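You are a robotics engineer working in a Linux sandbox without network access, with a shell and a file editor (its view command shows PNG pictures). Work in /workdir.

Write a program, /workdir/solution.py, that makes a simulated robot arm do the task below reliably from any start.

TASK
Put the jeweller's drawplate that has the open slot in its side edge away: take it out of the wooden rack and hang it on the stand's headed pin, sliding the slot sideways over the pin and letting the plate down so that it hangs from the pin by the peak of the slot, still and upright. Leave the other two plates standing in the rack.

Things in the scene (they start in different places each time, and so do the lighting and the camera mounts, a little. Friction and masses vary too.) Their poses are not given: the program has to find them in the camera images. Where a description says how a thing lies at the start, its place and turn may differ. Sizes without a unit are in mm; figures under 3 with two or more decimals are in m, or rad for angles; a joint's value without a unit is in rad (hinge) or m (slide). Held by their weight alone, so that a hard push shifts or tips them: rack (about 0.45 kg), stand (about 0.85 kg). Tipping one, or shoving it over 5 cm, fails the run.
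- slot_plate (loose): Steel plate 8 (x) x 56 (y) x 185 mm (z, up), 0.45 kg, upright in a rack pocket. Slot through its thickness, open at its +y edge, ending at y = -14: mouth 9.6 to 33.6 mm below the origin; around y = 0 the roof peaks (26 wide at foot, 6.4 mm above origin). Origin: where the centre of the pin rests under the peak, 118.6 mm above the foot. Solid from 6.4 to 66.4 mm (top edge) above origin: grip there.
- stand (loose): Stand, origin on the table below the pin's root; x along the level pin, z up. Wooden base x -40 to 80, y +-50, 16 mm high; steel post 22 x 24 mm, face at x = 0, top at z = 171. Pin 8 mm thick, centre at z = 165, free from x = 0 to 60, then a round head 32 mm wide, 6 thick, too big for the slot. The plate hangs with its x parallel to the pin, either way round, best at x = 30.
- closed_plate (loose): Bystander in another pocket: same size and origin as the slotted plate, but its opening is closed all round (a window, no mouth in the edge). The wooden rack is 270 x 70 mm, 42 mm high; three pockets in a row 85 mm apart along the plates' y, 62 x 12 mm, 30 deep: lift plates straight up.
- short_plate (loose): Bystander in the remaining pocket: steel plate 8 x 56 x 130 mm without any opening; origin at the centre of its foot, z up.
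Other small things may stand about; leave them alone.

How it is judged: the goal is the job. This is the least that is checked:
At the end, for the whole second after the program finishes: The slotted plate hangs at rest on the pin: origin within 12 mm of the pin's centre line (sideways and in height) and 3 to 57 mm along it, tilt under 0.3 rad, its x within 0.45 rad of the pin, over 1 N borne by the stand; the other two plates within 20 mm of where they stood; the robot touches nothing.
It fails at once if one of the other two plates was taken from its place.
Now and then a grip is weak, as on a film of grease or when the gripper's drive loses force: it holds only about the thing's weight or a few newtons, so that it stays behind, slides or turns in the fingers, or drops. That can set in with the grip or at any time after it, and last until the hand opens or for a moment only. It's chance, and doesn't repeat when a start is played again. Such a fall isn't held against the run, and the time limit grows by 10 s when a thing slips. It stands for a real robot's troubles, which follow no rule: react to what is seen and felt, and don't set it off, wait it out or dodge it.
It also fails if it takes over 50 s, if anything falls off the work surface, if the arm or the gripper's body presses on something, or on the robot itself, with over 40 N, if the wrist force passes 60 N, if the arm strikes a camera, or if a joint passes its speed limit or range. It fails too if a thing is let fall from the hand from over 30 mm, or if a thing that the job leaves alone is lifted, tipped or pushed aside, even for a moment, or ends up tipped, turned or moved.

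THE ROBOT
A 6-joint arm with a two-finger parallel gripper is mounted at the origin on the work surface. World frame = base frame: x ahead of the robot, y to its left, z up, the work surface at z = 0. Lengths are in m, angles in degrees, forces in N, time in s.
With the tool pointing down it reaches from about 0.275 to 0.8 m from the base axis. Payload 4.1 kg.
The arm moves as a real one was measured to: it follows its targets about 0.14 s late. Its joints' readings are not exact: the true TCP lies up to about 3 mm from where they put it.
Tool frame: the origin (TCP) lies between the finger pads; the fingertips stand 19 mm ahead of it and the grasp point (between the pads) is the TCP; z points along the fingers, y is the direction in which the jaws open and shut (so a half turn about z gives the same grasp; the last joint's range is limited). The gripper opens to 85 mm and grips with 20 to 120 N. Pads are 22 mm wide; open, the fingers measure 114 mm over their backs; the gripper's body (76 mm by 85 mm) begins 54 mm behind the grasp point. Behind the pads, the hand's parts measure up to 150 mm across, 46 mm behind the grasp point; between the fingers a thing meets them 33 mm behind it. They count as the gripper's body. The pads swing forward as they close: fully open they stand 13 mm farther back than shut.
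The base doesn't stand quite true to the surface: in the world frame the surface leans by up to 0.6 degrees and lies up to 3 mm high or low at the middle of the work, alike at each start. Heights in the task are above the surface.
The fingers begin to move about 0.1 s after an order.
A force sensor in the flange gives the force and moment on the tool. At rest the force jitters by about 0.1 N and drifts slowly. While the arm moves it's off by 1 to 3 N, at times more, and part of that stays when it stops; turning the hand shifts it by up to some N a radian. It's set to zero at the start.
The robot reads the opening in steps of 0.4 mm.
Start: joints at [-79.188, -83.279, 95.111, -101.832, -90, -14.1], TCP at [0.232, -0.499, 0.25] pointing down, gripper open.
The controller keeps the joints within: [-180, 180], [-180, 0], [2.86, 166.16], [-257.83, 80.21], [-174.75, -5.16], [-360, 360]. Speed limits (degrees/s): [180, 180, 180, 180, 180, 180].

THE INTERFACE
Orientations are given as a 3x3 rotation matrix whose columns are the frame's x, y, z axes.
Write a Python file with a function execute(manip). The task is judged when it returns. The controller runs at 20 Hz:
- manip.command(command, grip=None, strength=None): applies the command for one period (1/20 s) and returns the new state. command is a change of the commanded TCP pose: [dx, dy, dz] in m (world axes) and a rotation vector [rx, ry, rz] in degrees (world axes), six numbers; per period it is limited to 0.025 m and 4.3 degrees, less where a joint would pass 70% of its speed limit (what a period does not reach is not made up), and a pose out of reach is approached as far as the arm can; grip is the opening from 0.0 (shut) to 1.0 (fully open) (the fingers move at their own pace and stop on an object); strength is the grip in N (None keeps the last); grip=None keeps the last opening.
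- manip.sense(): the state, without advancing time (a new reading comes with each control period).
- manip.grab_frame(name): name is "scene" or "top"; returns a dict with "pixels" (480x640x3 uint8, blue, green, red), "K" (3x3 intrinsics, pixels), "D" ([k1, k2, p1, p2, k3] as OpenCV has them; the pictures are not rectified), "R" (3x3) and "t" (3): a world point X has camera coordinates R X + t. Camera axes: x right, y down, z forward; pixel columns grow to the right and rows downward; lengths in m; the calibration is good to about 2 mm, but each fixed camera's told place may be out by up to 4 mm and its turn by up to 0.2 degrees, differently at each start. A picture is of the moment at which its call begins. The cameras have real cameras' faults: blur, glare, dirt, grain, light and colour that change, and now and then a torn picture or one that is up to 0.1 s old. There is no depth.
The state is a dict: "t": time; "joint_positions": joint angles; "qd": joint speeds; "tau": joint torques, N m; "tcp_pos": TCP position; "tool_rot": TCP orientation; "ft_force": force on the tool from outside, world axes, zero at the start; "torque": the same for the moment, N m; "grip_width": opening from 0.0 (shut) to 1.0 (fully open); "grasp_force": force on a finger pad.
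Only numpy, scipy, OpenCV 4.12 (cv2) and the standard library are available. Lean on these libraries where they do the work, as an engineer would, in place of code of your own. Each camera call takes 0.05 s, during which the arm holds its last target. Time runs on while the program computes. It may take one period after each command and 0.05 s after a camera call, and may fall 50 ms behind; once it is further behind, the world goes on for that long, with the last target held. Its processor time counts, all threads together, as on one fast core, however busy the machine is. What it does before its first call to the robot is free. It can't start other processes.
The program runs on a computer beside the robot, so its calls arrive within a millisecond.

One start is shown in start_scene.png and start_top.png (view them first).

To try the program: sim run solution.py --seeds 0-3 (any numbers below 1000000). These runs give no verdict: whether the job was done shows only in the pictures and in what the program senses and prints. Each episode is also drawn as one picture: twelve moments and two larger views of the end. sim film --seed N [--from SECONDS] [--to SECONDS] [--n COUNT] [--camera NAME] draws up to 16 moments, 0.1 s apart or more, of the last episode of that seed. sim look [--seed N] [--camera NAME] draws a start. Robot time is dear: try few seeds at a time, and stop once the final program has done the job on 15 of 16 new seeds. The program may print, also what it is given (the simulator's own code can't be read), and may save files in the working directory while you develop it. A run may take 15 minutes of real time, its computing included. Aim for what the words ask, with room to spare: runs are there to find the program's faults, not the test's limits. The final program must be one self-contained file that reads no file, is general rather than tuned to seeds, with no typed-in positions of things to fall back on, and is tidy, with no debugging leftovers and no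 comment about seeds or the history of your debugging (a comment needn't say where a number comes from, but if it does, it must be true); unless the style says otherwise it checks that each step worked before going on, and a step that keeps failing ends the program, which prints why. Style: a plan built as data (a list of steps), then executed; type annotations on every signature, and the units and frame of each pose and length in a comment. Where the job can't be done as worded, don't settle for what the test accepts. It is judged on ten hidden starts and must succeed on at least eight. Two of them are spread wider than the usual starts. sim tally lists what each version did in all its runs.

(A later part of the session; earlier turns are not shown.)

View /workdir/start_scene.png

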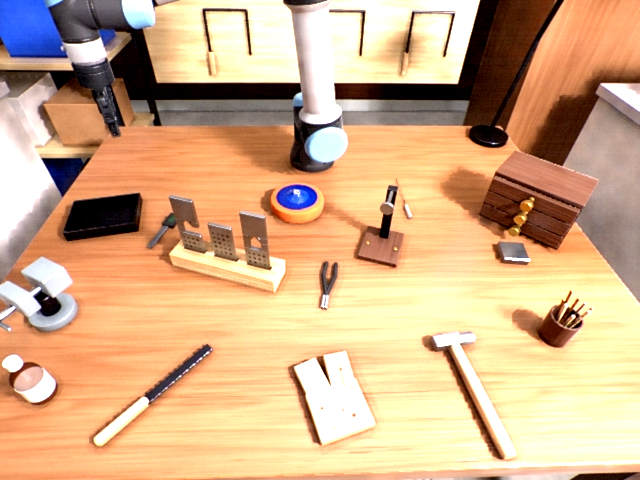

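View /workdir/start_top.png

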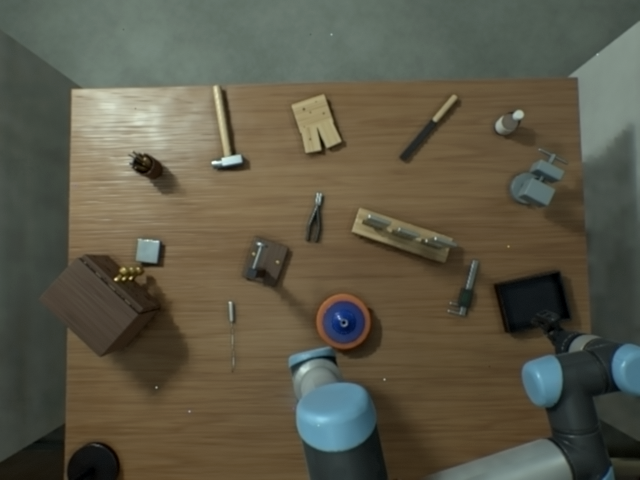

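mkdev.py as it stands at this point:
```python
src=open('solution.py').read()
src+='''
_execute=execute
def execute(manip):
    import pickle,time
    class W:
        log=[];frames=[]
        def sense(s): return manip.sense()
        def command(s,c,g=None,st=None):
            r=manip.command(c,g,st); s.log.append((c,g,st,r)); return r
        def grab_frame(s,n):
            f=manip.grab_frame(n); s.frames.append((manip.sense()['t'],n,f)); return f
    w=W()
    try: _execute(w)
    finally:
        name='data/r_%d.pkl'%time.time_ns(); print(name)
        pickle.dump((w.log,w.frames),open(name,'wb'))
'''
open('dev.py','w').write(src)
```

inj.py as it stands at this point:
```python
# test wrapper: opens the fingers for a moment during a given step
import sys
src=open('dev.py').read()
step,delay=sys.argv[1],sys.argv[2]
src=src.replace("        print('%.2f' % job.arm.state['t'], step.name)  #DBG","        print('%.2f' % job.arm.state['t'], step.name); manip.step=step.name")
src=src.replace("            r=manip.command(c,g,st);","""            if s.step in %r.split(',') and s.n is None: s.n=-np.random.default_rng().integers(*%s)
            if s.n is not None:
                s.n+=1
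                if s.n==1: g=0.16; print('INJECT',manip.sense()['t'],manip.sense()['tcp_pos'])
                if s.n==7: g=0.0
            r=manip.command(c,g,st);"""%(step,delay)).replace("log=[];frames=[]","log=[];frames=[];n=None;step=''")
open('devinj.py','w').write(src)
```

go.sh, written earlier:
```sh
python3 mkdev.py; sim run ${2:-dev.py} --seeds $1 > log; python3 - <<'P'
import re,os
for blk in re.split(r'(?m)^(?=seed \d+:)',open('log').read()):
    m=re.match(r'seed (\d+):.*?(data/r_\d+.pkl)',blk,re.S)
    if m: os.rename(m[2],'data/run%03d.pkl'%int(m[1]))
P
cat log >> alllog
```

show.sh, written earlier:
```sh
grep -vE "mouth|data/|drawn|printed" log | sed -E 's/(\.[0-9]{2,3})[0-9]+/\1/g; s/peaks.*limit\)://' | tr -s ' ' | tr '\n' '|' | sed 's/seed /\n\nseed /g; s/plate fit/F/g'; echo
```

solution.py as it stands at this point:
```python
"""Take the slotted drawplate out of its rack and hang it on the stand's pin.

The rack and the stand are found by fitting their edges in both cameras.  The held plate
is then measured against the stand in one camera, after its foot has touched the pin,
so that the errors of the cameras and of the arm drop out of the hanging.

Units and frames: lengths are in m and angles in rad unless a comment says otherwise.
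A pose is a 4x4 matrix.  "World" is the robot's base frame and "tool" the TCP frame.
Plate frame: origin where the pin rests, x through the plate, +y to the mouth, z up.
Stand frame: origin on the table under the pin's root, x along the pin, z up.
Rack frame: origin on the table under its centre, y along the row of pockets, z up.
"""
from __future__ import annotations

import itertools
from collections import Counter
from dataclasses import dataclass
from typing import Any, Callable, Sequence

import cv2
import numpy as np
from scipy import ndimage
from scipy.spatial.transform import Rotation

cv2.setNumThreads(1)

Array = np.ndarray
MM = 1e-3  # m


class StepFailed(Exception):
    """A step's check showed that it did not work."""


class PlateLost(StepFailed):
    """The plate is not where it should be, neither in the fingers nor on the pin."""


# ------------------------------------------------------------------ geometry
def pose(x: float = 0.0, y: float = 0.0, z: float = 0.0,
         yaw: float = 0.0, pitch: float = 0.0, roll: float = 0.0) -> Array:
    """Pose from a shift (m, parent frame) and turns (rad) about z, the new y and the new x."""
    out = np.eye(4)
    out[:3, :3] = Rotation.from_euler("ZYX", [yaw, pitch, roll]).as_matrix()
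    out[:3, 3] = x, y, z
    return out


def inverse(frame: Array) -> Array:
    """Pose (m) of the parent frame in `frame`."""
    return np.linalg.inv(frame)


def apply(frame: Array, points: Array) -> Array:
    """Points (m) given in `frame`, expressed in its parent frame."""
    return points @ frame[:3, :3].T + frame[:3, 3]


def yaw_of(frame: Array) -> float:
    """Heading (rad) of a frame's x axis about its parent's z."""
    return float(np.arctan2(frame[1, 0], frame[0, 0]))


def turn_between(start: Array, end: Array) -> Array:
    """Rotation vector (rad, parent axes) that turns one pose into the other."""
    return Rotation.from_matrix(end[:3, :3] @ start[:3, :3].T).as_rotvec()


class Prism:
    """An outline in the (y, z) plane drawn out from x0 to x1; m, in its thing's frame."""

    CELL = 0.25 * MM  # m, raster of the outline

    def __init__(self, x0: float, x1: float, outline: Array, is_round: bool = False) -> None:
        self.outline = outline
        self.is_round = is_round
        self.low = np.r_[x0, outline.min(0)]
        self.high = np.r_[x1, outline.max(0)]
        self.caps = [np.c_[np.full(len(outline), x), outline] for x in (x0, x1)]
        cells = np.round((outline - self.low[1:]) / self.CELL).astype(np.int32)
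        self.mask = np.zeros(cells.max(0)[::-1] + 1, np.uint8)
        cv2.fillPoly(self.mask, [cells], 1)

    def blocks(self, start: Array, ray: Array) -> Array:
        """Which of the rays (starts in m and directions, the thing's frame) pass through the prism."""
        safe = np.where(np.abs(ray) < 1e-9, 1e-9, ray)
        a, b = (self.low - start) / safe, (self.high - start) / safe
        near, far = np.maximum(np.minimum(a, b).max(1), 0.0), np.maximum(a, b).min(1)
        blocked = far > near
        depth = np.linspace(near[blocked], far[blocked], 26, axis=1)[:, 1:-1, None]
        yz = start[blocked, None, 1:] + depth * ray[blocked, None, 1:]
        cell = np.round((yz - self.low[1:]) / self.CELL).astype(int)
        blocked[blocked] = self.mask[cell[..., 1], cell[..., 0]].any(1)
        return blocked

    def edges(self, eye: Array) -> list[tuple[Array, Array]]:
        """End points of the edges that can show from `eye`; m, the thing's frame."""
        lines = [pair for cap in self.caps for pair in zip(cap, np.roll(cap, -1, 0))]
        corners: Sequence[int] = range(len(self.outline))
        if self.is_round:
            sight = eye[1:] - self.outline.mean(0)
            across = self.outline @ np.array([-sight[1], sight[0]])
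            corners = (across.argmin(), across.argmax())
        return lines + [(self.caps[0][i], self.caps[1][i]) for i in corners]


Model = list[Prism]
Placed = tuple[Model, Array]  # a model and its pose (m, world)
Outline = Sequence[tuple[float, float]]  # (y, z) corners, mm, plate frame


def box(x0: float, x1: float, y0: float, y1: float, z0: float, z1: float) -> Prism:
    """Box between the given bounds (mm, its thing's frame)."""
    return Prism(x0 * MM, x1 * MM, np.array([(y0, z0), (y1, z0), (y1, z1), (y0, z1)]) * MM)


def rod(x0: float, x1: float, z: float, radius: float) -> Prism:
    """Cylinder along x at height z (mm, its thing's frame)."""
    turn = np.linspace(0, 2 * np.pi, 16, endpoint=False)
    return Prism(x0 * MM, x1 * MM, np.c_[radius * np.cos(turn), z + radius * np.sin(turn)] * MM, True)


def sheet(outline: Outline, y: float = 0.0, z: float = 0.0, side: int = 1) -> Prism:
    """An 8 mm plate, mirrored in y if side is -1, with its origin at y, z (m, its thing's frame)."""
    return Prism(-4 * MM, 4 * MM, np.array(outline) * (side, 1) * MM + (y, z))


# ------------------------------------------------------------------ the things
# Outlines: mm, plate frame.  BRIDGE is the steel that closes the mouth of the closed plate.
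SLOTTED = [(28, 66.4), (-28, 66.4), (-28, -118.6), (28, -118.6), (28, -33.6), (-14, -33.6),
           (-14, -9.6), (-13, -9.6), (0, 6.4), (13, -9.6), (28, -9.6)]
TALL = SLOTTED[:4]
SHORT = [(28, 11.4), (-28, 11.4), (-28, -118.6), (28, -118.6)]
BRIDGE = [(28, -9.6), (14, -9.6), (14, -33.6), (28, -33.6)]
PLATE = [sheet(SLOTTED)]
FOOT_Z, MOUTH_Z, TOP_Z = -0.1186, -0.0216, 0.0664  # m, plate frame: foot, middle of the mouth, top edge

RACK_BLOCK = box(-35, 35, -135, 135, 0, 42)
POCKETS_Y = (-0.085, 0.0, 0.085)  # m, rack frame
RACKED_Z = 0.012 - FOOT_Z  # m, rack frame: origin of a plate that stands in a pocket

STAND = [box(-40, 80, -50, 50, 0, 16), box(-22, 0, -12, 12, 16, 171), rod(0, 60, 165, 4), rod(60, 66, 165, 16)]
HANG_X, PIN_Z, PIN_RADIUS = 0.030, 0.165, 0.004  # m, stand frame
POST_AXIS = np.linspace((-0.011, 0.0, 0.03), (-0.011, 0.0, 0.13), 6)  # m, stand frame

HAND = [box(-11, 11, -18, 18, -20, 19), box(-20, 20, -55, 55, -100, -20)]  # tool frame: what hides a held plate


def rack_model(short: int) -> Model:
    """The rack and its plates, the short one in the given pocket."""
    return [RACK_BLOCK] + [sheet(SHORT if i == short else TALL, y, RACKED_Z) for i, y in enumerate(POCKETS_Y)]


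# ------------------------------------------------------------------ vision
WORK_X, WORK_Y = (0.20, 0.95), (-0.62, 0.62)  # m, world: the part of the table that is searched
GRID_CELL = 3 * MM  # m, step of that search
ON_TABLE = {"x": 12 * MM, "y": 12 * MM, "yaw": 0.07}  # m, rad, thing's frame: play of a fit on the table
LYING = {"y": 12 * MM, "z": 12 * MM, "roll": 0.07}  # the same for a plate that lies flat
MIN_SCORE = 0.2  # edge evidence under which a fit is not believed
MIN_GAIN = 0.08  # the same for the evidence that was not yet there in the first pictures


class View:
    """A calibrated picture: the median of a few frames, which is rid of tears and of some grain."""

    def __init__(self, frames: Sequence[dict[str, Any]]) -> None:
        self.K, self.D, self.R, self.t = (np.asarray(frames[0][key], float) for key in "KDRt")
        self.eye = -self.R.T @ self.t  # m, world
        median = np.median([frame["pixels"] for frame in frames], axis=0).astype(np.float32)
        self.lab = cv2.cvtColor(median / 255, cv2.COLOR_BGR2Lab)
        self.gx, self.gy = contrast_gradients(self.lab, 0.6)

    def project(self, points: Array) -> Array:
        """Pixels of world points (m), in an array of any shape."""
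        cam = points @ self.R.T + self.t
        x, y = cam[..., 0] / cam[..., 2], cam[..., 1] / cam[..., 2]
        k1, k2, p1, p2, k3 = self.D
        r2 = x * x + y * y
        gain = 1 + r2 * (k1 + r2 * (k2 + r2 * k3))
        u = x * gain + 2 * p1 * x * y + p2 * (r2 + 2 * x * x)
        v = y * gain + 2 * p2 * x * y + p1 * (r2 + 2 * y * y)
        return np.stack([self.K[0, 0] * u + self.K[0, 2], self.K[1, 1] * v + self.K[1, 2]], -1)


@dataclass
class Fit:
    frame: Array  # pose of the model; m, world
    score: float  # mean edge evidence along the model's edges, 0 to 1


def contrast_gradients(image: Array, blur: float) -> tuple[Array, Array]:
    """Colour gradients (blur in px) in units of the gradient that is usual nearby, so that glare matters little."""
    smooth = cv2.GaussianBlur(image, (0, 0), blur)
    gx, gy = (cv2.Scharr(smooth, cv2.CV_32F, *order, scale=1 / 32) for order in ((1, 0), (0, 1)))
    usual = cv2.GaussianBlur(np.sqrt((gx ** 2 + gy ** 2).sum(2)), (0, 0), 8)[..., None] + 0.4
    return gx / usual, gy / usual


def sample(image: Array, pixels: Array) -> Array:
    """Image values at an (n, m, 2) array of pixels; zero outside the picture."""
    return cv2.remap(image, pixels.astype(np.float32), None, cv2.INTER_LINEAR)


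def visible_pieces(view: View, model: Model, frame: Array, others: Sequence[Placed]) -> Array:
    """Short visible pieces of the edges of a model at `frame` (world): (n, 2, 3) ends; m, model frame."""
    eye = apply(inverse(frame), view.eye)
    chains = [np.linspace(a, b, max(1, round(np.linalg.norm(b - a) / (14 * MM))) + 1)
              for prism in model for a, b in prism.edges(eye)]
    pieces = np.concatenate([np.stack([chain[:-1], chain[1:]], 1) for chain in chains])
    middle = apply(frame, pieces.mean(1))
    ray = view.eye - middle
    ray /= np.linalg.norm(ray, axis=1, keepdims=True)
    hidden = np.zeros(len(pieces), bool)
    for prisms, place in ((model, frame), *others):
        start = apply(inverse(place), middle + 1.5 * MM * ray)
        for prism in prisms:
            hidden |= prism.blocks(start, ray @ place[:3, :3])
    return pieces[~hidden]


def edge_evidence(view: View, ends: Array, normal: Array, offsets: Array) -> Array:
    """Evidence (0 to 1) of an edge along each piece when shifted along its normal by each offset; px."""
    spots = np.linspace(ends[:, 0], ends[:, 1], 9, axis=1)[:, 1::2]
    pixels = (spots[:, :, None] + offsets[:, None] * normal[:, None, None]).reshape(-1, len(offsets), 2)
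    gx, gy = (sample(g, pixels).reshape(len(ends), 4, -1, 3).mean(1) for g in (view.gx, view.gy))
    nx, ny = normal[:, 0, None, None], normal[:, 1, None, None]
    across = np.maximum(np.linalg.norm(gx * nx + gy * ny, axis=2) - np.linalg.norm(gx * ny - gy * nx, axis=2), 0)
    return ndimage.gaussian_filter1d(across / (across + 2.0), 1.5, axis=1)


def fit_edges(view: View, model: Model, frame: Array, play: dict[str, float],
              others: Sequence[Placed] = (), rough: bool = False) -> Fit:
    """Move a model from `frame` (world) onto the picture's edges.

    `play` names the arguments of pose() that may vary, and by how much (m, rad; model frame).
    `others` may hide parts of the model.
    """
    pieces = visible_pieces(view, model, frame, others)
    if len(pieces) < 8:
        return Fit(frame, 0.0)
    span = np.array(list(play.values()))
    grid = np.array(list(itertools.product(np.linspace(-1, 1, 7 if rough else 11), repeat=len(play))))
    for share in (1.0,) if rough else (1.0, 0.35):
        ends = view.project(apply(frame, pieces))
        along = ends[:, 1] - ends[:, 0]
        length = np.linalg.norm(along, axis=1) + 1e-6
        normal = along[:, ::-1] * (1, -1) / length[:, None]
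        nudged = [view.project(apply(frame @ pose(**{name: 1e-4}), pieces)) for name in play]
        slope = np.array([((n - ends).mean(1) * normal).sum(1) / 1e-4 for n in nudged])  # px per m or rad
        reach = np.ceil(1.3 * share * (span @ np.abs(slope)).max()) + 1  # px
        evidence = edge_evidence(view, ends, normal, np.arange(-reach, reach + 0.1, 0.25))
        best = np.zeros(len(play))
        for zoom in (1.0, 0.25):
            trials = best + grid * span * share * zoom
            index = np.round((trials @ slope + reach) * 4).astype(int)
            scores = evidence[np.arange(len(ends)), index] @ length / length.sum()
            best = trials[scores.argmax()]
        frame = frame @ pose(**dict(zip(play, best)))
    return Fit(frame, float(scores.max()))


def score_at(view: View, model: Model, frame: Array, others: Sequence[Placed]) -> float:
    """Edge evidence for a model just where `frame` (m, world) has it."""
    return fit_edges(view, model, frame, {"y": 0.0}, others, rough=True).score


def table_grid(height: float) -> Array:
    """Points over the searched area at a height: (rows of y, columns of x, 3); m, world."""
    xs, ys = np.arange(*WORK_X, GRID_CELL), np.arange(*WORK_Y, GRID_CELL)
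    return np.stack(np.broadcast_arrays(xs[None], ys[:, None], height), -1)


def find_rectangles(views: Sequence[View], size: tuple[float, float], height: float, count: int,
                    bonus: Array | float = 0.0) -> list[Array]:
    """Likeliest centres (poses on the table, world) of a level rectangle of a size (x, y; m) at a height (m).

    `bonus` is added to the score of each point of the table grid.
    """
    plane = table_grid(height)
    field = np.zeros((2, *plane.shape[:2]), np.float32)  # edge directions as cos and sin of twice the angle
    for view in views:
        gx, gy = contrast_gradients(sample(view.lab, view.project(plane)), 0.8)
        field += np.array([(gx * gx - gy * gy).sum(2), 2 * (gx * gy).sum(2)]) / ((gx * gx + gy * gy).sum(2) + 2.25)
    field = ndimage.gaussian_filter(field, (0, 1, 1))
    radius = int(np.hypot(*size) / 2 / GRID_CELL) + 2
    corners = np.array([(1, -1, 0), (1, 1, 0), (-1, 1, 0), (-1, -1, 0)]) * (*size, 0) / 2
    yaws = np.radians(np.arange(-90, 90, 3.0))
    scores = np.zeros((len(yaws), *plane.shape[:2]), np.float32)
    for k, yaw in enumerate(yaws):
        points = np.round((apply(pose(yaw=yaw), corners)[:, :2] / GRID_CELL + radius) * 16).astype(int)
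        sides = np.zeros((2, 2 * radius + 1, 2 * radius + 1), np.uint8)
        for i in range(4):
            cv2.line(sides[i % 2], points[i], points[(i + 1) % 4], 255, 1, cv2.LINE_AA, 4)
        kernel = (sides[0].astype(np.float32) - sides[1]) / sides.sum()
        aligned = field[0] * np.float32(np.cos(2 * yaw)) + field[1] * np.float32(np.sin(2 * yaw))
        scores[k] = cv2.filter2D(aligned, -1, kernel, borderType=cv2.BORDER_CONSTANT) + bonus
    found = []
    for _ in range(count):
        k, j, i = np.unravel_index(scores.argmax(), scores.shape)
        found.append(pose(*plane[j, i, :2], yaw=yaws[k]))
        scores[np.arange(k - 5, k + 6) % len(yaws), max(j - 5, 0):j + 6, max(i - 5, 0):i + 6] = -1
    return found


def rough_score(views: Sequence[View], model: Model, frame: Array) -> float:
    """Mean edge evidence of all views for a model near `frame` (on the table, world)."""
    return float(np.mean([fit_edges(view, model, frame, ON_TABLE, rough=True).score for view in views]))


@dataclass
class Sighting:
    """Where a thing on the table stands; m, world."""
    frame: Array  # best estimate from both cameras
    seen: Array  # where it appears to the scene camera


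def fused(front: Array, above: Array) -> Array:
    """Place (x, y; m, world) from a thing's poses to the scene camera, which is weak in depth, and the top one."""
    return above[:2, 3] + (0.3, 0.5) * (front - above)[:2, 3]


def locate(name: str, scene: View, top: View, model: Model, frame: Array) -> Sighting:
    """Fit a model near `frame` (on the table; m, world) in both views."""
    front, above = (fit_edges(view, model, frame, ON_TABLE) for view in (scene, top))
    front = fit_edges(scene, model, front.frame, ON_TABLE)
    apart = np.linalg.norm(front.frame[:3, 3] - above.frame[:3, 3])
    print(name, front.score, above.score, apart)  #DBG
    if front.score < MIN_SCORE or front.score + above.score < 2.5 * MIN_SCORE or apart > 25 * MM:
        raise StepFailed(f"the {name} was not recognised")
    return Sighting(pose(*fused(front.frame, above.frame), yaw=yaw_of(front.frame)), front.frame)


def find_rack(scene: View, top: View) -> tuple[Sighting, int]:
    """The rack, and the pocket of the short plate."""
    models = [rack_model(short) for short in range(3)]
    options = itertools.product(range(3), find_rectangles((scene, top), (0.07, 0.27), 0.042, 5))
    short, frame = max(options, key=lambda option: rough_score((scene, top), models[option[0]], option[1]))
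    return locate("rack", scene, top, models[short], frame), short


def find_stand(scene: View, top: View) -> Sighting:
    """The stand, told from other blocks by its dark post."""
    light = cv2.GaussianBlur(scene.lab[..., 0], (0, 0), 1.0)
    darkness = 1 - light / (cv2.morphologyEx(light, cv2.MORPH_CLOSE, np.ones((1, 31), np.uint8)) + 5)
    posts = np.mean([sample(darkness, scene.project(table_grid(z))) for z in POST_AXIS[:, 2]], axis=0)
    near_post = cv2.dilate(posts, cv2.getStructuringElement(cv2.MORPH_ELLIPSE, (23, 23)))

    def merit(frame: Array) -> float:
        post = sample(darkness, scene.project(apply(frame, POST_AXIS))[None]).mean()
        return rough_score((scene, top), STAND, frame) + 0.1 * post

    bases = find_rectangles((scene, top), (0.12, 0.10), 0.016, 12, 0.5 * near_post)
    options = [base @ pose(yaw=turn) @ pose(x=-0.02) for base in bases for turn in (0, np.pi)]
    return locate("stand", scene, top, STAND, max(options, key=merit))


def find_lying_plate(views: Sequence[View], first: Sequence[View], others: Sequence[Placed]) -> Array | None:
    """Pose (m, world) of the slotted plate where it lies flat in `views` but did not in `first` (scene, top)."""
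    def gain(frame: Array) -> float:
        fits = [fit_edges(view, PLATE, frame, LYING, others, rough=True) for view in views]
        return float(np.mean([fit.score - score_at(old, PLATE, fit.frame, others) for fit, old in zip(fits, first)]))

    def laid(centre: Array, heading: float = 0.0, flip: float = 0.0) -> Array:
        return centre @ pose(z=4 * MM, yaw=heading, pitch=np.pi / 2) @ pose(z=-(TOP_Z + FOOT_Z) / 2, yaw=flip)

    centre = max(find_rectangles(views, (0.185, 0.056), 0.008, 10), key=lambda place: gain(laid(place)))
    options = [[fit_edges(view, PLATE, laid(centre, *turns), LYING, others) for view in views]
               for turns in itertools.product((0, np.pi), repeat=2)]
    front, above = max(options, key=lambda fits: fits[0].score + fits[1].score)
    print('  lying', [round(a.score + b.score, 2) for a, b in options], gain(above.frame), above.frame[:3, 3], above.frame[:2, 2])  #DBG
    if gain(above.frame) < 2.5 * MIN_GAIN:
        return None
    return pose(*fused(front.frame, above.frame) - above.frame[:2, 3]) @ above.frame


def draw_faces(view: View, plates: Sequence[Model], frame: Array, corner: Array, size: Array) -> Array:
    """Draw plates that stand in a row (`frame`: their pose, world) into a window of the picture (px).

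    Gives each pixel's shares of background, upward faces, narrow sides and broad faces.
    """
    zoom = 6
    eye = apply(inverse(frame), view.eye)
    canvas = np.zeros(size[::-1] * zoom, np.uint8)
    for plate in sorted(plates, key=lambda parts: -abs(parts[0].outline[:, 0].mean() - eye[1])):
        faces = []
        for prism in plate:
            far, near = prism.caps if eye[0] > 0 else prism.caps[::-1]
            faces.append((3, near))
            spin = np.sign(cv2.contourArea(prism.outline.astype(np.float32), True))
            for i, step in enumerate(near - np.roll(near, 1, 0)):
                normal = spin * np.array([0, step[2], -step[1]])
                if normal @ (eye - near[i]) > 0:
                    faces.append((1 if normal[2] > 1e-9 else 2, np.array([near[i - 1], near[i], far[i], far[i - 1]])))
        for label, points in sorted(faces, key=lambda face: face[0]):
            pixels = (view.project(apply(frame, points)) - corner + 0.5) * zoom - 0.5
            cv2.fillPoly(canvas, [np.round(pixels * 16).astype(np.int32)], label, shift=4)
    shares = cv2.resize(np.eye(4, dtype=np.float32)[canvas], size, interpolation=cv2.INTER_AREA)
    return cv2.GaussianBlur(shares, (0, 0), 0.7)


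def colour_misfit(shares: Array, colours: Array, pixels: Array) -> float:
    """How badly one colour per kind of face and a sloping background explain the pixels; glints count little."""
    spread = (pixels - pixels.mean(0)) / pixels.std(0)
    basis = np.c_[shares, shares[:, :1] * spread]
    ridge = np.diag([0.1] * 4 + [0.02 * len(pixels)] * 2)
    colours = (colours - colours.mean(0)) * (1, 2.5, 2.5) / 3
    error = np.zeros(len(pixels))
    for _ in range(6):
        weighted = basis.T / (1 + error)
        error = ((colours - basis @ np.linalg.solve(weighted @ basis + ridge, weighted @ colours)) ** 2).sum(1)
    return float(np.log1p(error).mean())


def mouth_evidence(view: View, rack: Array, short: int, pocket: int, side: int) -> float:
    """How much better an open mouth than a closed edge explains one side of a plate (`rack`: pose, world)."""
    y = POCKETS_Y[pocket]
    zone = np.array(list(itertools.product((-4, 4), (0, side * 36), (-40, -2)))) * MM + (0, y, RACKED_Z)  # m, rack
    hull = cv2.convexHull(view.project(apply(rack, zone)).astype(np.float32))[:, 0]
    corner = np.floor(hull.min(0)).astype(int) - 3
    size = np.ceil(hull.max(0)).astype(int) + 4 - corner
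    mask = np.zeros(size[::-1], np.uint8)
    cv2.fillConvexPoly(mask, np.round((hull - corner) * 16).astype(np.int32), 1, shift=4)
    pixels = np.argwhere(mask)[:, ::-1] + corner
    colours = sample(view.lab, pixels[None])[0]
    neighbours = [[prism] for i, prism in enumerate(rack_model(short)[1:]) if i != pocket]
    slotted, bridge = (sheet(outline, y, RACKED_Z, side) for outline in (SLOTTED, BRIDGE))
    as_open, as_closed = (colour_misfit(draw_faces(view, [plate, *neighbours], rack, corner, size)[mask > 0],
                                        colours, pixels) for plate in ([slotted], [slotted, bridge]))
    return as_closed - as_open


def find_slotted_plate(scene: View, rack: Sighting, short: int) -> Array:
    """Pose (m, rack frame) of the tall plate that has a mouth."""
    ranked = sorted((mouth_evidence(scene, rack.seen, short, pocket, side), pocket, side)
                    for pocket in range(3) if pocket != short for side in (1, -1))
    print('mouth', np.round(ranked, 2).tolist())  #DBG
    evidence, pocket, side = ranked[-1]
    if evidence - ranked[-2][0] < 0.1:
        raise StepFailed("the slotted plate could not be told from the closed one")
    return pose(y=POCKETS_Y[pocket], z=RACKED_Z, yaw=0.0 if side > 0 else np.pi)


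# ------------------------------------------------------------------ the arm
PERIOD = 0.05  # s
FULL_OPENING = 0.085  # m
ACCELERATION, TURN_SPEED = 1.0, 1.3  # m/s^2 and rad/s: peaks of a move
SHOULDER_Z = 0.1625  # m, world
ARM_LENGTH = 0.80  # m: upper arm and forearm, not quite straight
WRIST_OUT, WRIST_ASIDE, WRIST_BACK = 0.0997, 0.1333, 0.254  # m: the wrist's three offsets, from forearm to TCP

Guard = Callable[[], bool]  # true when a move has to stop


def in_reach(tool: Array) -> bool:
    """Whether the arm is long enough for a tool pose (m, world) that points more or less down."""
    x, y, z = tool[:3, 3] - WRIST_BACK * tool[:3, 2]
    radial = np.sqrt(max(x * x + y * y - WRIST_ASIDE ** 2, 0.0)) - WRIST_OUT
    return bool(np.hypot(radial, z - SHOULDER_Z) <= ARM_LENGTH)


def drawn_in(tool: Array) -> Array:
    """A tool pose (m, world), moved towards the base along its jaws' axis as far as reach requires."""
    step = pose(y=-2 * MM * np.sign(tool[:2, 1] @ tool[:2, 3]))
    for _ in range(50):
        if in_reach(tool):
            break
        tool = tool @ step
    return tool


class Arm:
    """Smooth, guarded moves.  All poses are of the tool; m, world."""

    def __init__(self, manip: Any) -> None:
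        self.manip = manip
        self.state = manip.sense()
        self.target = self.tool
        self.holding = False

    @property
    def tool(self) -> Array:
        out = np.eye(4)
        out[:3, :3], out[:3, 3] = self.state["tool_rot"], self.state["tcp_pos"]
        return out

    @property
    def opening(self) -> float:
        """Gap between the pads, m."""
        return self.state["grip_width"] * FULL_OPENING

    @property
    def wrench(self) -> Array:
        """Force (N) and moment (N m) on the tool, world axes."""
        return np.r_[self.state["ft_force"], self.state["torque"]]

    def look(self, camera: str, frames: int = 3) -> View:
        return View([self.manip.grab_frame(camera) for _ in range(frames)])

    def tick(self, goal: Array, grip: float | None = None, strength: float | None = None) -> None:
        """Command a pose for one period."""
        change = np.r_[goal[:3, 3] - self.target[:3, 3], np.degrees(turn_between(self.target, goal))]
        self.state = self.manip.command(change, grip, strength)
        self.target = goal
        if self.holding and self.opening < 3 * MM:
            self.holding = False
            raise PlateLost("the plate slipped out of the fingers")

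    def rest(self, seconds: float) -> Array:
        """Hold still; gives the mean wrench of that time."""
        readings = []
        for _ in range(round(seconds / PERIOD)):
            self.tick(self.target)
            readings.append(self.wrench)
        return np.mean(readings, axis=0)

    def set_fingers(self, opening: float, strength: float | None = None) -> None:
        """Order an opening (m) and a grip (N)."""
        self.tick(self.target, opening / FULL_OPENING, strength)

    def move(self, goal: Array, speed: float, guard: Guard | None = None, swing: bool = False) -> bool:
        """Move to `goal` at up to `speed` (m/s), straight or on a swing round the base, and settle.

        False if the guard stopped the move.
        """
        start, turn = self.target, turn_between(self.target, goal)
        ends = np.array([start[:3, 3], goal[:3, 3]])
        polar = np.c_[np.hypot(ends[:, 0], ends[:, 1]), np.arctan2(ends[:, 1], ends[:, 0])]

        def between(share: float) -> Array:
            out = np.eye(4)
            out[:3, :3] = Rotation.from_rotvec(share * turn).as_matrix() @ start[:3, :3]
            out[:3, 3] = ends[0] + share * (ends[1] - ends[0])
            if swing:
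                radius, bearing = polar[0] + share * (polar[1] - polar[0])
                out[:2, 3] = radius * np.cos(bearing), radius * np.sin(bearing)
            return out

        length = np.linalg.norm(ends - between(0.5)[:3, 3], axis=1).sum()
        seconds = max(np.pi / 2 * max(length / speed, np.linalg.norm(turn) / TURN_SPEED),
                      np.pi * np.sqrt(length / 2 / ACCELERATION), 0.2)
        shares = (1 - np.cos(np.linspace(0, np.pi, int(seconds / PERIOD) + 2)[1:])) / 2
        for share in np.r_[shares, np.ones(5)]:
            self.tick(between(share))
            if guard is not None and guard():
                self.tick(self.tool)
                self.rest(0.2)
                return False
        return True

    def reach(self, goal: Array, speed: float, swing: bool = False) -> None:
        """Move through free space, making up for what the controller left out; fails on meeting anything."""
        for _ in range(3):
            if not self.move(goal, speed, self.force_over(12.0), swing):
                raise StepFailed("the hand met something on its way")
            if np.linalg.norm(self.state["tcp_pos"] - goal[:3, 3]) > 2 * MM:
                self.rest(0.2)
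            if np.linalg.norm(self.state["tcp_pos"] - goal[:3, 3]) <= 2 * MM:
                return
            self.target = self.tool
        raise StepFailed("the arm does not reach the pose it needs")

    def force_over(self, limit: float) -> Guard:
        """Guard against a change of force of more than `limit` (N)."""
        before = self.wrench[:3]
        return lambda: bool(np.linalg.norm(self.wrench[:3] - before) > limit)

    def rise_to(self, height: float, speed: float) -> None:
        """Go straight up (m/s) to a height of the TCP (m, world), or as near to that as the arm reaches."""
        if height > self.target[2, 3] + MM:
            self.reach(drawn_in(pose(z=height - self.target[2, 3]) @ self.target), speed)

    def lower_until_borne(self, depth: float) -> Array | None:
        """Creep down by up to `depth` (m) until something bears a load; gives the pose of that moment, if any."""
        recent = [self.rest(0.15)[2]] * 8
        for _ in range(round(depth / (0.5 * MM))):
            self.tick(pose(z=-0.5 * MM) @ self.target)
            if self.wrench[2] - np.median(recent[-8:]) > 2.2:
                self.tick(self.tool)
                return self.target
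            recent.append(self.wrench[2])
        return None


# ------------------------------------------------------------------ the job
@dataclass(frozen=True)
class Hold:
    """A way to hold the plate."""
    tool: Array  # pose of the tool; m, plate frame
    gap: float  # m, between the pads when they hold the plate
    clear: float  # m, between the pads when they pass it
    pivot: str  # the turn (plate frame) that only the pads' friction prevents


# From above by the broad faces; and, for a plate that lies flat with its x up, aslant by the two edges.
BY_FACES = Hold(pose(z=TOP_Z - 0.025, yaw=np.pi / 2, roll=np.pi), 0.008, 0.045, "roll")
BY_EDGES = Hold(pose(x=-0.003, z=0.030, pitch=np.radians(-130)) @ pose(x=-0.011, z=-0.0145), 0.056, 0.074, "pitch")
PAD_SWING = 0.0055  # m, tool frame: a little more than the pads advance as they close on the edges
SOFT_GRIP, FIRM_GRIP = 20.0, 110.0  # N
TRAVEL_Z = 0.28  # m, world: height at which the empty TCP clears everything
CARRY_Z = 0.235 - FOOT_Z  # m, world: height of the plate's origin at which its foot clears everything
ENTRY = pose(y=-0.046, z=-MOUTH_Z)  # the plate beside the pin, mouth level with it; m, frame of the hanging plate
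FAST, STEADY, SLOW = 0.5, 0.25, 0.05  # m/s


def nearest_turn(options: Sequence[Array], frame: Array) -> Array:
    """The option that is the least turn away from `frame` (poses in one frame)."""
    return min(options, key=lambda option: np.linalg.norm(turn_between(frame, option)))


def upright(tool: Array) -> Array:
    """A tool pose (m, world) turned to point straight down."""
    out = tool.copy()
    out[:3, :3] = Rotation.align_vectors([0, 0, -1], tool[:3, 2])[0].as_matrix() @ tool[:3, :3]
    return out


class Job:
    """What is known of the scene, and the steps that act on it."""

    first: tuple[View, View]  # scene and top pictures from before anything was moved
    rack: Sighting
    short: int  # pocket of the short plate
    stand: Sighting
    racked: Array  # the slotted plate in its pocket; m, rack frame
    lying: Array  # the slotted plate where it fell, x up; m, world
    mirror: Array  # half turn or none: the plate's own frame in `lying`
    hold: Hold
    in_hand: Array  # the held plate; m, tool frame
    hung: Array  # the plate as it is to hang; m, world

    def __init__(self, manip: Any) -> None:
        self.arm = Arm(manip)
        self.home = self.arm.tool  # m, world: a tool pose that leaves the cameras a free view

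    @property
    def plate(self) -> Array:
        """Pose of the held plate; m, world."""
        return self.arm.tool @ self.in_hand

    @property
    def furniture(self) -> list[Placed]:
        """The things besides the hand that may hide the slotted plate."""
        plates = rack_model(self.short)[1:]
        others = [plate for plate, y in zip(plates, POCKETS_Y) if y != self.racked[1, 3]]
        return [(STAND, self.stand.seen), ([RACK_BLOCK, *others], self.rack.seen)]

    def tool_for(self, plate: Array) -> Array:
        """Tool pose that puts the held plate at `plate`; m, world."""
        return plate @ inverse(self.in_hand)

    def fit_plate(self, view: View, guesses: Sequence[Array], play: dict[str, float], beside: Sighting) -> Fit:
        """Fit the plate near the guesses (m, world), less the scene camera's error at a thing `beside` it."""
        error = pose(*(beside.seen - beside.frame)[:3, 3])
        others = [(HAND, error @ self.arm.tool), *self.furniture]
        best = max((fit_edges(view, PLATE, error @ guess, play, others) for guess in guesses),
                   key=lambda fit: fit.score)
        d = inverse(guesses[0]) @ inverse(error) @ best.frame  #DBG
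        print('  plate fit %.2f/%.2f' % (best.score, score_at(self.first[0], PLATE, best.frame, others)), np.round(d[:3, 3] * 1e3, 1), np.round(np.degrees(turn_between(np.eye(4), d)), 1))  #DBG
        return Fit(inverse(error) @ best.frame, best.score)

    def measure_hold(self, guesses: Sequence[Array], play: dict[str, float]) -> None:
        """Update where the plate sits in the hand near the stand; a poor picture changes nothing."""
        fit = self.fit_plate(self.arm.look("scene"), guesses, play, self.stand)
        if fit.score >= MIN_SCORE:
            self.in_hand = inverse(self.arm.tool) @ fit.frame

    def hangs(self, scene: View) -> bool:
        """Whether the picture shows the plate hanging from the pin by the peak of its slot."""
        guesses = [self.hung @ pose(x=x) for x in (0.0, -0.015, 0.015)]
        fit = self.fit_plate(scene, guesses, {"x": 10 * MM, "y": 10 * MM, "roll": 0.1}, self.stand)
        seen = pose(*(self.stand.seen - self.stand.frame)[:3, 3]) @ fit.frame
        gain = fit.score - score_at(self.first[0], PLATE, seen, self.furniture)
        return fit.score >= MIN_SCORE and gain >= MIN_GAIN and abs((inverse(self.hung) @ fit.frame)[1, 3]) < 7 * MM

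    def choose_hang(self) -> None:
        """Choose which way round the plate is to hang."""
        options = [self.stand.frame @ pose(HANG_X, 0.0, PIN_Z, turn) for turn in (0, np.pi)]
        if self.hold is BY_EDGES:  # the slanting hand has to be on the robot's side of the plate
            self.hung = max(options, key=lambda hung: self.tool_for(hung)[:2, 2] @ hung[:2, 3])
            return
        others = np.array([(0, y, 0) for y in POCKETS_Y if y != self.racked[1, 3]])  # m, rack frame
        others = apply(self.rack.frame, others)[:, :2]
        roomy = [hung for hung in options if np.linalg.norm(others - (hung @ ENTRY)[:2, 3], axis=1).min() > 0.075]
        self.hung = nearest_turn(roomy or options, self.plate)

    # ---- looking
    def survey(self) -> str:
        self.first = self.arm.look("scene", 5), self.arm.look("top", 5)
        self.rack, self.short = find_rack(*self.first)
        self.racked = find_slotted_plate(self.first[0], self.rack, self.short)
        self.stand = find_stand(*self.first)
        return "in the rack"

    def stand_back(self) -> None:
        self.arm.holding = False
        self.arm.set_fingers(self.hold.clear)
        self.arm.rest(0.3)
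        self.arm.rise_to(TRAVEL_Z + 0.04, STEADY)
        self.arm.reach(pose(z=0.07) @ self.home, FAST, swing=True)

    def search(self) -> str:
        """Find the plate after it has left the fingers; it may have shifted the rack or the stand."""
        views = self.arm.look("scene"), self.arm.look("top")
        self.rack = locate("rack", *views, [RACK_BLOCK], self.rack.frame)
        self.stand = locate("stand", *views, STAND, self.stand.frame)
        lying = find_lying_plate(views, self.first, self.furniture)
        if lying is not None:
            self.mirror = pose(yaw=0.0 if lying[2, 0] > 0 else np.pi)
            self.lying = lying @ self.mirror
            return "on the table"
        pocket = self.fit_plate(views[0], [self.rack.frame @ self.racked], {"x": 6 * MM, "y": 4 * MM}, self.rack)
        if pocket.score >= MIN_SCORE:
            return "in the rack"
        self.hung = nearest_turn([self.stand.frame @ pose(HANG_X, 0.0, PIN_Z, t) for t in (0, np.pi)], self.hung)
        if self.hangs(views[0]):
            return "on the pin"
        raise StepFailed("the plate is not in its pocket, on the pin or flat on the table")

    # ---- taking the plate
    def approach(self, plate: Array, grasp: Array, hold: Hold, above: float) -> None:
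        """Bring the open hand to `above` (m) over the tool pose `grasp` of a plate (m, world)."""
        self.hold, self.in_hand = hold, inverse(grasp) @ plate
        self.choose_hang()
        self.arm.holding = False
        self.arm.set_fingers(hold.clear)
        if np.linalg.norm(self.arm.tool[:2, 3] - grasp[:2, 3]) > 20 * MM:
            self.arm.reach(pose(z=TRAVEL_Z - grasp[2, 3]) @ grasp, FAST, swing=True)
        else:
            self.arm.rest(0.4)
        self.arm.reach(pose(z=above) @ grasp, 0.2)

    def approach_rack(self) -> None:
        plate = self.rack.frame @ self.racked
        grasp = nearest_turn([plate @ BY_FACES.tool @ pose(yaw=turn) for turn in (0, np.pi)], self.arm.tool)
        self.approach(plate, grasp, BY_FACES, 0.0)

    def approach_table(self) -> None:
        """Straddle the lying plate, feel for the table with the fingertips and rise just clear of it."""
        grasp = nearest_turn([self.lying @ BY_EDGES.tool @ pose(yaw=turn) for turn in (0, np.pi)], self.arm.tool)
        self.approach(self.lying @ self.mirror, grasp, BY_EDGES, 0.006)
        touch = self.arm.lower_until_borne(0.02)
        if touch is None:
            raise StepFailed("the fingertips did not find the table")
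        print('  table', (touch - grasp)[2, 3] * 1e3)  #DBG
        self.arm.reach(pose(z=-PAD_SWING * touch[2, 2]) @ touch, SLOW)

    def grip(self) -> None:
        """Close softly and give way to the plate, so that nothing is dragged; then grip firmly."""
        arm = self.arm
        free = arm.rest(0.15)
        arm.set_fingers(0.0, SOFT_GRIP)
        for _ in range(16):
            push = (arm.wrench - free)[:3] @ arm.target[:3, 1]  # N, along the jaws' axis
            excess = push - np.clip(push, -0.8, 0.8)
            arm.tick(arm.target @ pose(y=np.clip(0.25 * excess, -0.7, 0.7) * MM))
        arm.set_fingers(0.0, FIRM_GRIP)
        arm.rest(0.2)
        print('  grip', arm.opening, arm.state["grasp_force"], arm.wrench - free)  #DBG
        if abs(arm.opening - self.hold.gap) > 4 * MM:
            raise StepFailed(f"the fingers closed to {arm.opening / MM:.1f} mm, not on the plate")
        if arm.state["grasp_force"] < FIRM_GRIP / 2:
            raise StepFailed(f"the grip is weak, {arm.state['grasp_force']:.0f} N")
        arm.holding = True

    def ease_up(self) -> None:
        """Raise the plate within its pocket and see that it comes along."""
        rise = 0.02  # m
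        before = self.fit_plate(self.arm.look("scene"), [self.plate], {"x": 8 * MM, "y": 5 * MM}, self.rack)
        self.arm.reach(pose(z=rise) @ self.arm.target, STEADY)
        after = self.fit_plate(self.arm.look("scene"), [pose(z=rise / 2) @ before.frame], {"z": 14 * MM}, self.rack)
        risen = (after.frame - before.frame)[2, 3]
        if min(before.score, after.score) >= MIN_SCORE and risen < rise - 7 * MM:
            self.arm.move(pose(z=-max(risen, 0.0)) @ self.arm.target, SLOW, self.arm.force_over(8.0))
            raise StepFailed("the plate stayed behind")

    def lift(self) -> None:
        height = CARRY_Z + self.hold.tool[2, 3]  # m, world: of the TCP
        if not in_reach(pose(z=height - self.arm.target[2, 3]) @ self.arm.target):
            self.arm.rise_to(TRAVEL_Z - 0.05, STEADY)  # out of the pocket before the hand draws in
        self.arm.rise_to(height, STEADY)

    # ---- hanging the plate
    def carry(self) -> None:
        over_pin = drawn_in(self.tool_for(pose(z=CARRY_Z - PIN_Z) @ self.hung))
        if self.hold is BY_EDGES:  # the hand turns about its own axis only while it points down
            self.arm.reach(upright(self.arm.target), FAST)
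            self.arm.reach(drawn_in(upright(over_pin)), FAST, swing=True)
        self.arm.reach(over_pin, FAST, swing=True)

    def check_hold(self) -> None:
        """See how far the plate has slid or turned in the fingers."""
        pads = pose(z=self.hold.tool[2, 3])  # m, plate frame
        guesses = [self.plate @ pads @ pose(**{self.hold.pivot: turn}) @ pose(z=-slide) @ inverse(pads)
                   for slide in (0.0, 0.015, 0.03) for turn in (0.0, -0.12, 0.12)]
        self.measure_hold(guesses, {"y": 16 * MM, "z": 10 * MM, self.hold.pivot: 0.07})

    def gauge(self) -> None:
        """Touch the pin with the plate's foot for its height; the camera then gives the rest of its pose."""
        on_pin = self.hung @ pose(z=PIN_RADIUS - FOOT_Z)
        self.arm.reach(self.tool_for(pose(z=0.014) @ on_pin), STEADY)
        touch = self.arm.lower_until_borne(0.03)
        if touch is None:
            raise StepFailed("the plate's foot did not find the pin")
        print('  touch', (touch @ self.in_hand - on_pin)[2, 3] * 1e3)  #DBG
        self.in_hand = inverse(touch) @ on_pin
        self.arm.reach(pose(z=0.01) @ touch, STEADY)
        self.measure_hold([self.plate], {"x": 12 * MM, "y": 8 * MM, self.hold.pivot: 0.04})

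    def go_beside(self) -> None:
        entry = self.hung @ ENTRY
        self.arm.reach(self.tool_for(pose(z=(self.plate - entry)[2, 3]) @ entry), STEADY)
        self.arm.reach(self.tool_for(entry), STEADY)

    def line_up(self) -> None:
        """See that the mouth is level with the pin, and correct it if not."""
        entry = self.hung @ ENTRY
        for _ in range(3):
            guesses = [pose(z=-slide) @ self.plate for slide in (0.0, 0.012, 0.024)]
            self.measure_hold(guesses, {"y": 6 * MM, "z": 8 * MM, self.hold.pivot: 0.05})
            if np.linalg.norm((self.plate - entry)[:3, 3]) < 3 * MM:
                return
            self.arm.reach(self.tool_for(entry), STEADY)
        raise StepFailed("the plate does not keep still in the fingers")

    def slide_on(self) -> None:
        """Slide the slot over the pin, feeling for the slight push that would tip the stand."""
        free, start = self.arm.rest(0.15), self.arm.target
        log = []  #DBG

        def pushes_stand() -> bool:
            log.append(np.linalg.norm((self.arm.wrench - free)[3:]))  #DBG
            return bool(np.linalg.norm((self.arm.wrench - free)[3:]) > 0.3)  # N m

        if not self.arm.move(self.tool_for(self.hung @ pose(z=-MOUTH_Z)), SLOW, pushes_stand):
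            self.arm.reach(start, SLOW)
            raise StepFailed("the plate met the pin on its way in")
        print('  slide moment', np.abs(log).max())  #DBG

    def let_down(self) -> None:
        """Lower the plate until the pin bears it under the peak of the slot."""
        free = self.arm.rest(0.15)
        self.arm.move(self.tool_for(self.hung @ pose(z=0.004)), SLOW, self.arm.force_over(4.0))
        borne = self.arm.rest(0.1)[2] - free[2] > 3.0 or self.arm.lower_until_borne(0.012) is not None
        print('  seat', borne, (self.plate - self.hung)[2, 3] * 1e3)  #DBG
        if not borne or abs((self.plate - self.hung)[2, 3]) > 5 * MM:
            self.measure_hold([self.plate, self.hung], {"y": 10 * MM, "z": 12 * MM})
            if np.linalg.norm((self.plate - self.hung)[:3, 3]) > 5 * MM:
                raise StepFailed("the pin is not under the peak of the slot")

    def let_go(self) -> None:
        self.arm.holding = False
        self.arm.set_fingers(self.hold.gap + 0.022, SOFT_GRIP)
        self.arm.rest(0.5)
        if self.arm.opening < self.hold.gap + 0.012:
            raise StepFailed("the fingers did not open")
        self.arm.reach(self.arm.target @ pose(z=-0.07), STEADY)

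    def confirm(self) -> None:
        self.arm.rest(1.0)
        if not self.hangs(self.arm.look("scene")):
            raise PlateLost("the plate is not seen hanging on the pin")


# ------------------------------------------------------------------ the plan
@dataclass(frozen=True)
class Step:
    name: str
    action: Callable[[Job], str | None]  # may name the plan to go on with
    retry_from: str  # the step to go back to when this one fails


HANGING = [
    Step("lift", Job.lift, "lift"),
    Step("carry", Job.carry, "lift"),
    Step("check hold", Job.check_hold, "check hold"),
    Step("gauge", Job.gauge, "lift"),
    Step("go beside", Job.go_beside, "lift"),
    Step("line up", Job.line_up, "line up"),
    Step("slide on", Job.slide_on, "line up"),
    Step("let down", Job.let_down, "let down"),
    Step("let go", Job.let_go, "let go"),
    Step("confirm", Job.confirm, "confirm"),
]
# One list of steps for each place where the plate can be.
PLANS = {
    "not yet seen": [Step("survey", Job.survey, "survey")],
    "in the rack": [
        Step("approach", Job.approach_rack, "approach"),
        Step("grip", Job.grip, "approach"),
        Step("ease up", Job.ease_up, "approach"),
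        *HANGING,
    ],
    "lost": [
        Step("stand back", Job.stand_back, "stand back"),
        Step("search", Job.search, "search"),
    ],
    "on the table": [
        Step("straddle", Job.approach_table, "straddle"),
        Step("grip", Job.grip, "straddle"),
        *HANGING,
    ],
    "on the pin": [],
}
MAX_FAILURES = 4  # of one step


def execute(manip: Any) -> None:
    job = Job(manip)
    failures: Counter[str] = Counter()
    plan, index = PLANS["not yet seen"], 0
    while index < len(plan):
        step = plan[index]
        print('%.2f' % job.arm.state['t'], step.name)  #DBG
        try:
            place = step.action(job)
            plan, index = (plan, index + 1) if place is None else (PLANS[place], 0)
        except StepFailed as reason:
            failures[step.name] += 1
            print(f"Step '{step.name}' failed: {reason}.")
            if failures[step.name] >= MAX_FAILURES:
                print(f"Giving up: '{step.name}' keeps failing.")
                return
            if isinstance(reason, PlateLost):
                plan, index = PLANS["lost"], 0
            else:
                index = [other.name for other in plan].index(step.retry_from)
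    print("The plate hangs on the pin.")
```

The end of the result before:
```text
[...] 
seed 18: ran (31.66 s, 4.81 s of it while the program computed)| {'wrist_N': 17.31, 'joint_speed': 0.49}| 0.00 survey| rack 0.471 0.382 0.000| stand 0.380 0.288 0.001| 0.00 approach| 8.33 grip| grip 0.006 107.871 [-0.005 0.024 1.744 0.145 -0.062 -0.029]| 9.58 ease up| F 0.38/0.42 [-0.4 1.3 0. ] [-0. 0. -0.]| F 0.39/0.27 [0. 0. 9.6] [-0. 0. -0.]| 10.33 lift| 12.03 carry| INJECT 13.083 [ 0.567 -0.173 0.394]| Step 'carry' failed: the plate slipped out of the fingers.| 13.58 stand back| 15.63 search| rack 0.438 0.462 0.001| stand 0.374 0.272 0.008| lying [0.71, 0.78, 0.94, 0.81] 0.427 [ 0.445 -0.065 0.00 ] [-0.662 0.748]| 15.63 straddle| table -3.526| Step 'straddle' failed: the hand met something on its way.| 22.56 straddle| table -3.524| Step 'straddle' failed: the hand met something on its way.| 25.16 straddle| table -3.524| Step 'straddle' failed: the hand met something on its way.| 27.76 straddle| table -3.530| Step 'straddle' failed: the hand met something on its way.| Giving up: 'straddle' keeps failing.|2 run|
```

```bash
cd /workdir; python3 - <<'E'
s=open('solution.py').read()
def rep(a,b):
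    global s
    assert s.count(a)==1,a
    s=s.replace(a,b)
rep('''                self.tick(self.tool)
                self.rest(0.2)
                return False''','''                back = ends[0] - self.state["tcp_pos"]
                self.tick(pose(*back * BACK_OFF / max(np.linalg.norm(back), BACK_OFF)) @ self.tool)
                self.rest(0.3)
                return False''')
rep("False if the guard stopped the move.","False if the guard stopped the move; the hand has then backed off a little.")
rep("FULL_OPENING = 0.085  # m\n","FULL_OPENING = 0.085  # m\nBACK_OFF = 4 * MM  # m, back along a move that met something\n")
rep("self.arm.reach(pose(z=-PAD_SWING * touch[2, 2]) @ touch, SLOW)","self.arm.move(pose(z=-PAD_SWING * touch[2, 2]) @ touch, SLOW)")
rep("self.arm.reach(pose(z=0.01) @ touch, STEADY)","self.arm.move(pose(z=0.01) @ touch, STEADY)")
rep('''        free = self.arm.rest(0.15)
        self.arm.move(self.tool_for(self.hung @ pose(z=0.004)), SLOW, self.arm.force_over(4.0))
        borne = self.arm.rest(0.1)[2] - free[2] > 3.0 or self.arm.lower_until_borne(0.012) is not None
''','''        self.arm.move(self.tool_for(self.hung @ pose(z=0.005)), SLOW, self.arm.force_over(4.0))
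        borne = self.arm.lower_until_borne((self.plate - self.hung)[2, 3] + 0.007) is not None
''')
rep("BY_EDGES, 0.006)","BY_EDGES, 0.004)")
open('solution.py','w').write(s)
E
python3 mkdev.py; python3 inj.py carry "(3,25)"; bash go.sh 17-19 devinj.py; bash show.sh; grep drawn log
```

```text


seed 17: ran (22.39 s, 9.34 s of it while the program computed)| {'wrist_N': 5.18, 'joint_speed': 0.45}| 0.00 survey| rack 0.374 0.393 0.007| stand 0.347 0.253 0.009| 0.00 approach| 6.28 grip| grip 0.006 107.754 [ 6.993e-01 1.616e-01 1.091e+00 2.017e-04| -1.671e-01 2.221e-02]| 7.53 ease up| F 0.31/0.31 [-1.9 0.2 -0. ] [-0. 0. -0.]| F 0.30/0.19 [ 0. -0. 8.8] [-0. 0. -0.]| 8.28 lift| 9.97 carry| INJECT 10.22 [ 0.547 -0.182 0.394]| Step 'carry' failed: the plate slipped out of the fingers.| 10.72 stand back| 13.43 search| rack 0.371 0.519 0.006| stand 0.328 0.236 0.008| lying [0.51, 0.52, 0.49, 0.48] 0.023 [ 0.337 -0.174 0.00 ] [0.991 0.133]| F 0.14/0.22 [8.5 6.4 0. ] [ 0. 0. -0.]| F 0.23/0.23 [10.8 -9.5 0. ] [ 1.1 0. -0. ]| Step 'search' failed: the plate is not in its pocket, on the pin or flat on the table.| 13.43 search| rack 0.371 0.517 0.006| stand 0.328 0.235 0.009| lying [0.52, 0.52, 0.49, 0.48] 0.025 [ 0.337 -0.174 0.00 ] [0.991 0.133]| F 0.14/0.23 [8.4 5.8 0. ] [ 0. 0. -0.]| F 0.23/0.23 [10.6 -9.2 0. ] [ 0.9 -0. -0. ]| Step 'search' failed: the plate is not in its pocket, on the pin or flat on the table.| 13.43 search| rack 0.371 0.519 0.006| stand 0.328 0.236 0.008| lying [0.51, 0.52, 0.49, 0.48] 0.022 [ 0.337 -0.174 0.00 ] [0.991 0.133]| F 0.14/0.22 [8.5 6.4 0. ] [ 0. 0. -0.]| F 0.23/0.23 [11.5 -9.8 0. ] [ 1.1 0. -0. ]| Step 'search' failed: the plate is not in its pocket, on the pin or flat on the table.| 13.43 search| rack 0.370 0.519 0.006| stand 0.326 0.237 0.009| lying [0.51, 0.52, 0.49, 0.48] 0.022 [ 0.337 -0.174 0.00 ] [0.991 0.133]| F 0.14/0.23 [8.7 6.5 0. ] [0. 0. 0.]| F 0.23/0.23 [10.2 -9.3 0. ] [ 1.1 -0. -0. ]| Step 'search' failed: the plate is not in its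 pocket, on the pin or flat on the table.| Giving up: 'search' keeps failing.|

seed 18: ran (24.97 s, 3.98 s of it while the program computed)| {'wrist_N': 19.99, 'joint_speed': 0.49}| 0.00 survey| rack 0.471 0.383 0.000| stand 0.380 0.287 0.001| 0.00 approach| 6.66 grip| grip 0.006 107.924 [-0.170 -0.146 1.036 0.089 -0.133 -0.013]| 7.91 ease up| F 0.37/0.42 [-0.4 1.3 -0. ] [ 0. -0. -0.]| F 0.39/0.27 [ 0. -0. 9.6] [ 0. -0. -0.]| 8.66 lift| 10.36 carry| INJECT 11.308 [ 0.577 -0.138 0.394]| Step 'carry' failed: the plate slipped out of the fingers.| 11.81 stand back| 13.86 search| rack 0.440 0.461 0.001| stand 0.362 0.265 0.002| lying [0.73, 0.78, 0.93, 0.82] 0.362 [ 0.524 -0.036 0.00 ] [-0.253 0.967]| 13.86 straddle| Step 'straddle' failed: the hand met something on its way.| 20.38 straddle| Step 'straddle' failed: the hand met something on its way.| 21.48 straddle| Step 'straddle' failed: the hand met something on its way.| 22.57 straddle| Step 'straddle' failed: the hand met something on its way.| Giving up: 'straddle' keeps failing.|

seed 19: ran (22.3 s, 8.25 s of it while the program computed)| {'wrist_N': 5.5, 'joint_speed': 0.43}| 0.00 survey| rack 0.467 0.413 0.005| stand 0.441 0.312 0.009| 0.00 approach| 6.68 grip| grip 0.006 107.761 [-0.372 -0.240 2.643 0.079 0.073 -0.003]| 7.93 ease up| F 0.43/0.46 [-5.9 1.7 -0. ] [0. 0. 0.]| F 0.46/0.34 [ 0. -0. 6.8] [0. 0. 0.]| 8.68 lift| 10.38 carry| INJECT 11.183 [0.489 0.033 0.394]| Step 'carry' failed: the plate slipped out of the fingers.| 11.68 stand back| 13.83 search| rack 0.369 0.530 0.006| stand 0.439 0.302 0.009| lying [0.5, 0.51, 0.52, 0.54] 0.111 [0.469 0.108 0.00 ] [-0.013 0.999]| F 0.06/0.17 [-9.2 -4.8 0. ] [0. 0. 0.]| F 0.28/0.27 [ -2.1 -11.7 0. ] [-0.5 -0. -0. ]| Step 'search' failed: the plate is not in its pocket, on the pin or flat on the table.| 13.83 search| rack 0.370 0.530 0.006| stand 0.438 0.301 0.009| lying [0.5, 0.51, 0.52, 0.54] 0.105 [0.469 0.108 0.00 ] [-0.013 0.999]| F 0.06/0.17 [-9.2 -4.5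 0. ] [ 0. 0. -0.]| F 0.28/0.27 [ -2.6 -11.3 0. ] [-0.4 -0. 0. ]| Step 'search' failed: the plate is not in its pocket, on the pin or flat on the table.| 13.83 search| rack 0.369 0.530 0.006| stand 0.439 0.303 0.009| lying [0.5, 0.51, 0.52, 0.54] 0.113 [0.469 0.108 0.00 ] [-0.013 0.999]| F 0.06/0.15 [-9.2 -5.1 0. ] [0. 0. 0.]| F 0.28/0.27 [ -3.4 -11.3 -0. ] [-1. -0. 0.]| Step 'search' failed: the plate is not in its pocket, on the pin or flat on the table.| 13.83 search| rack 0.369 0.530 0.007| stand 0.439 0.301 0.008| lying [0.5, 0.51, 0.52, 0.54] 0.112 [0.469 0.108 0.00 ] [-0.013 0.999]| F 0.06/0.19 [-10.1 -3.7 0. ] [ 0. 0. -0.]| F 0.28/0.27 [ -2.7 -11.3 0. ] [-0.5 -0. 0. ]| Step 'search' failed: the plate is not in its pocket, on the pin or flat on the table.| Giving up: 'search' keeps failing.|3 run|
seed 17 drawn, picture: /workdir/pics/film_56_17.png
seed 18 drawn, picture: /workdir/pics/film_56_18.png
seed 19 drawn, picture: /workdir/pics/film_56_19.png
```

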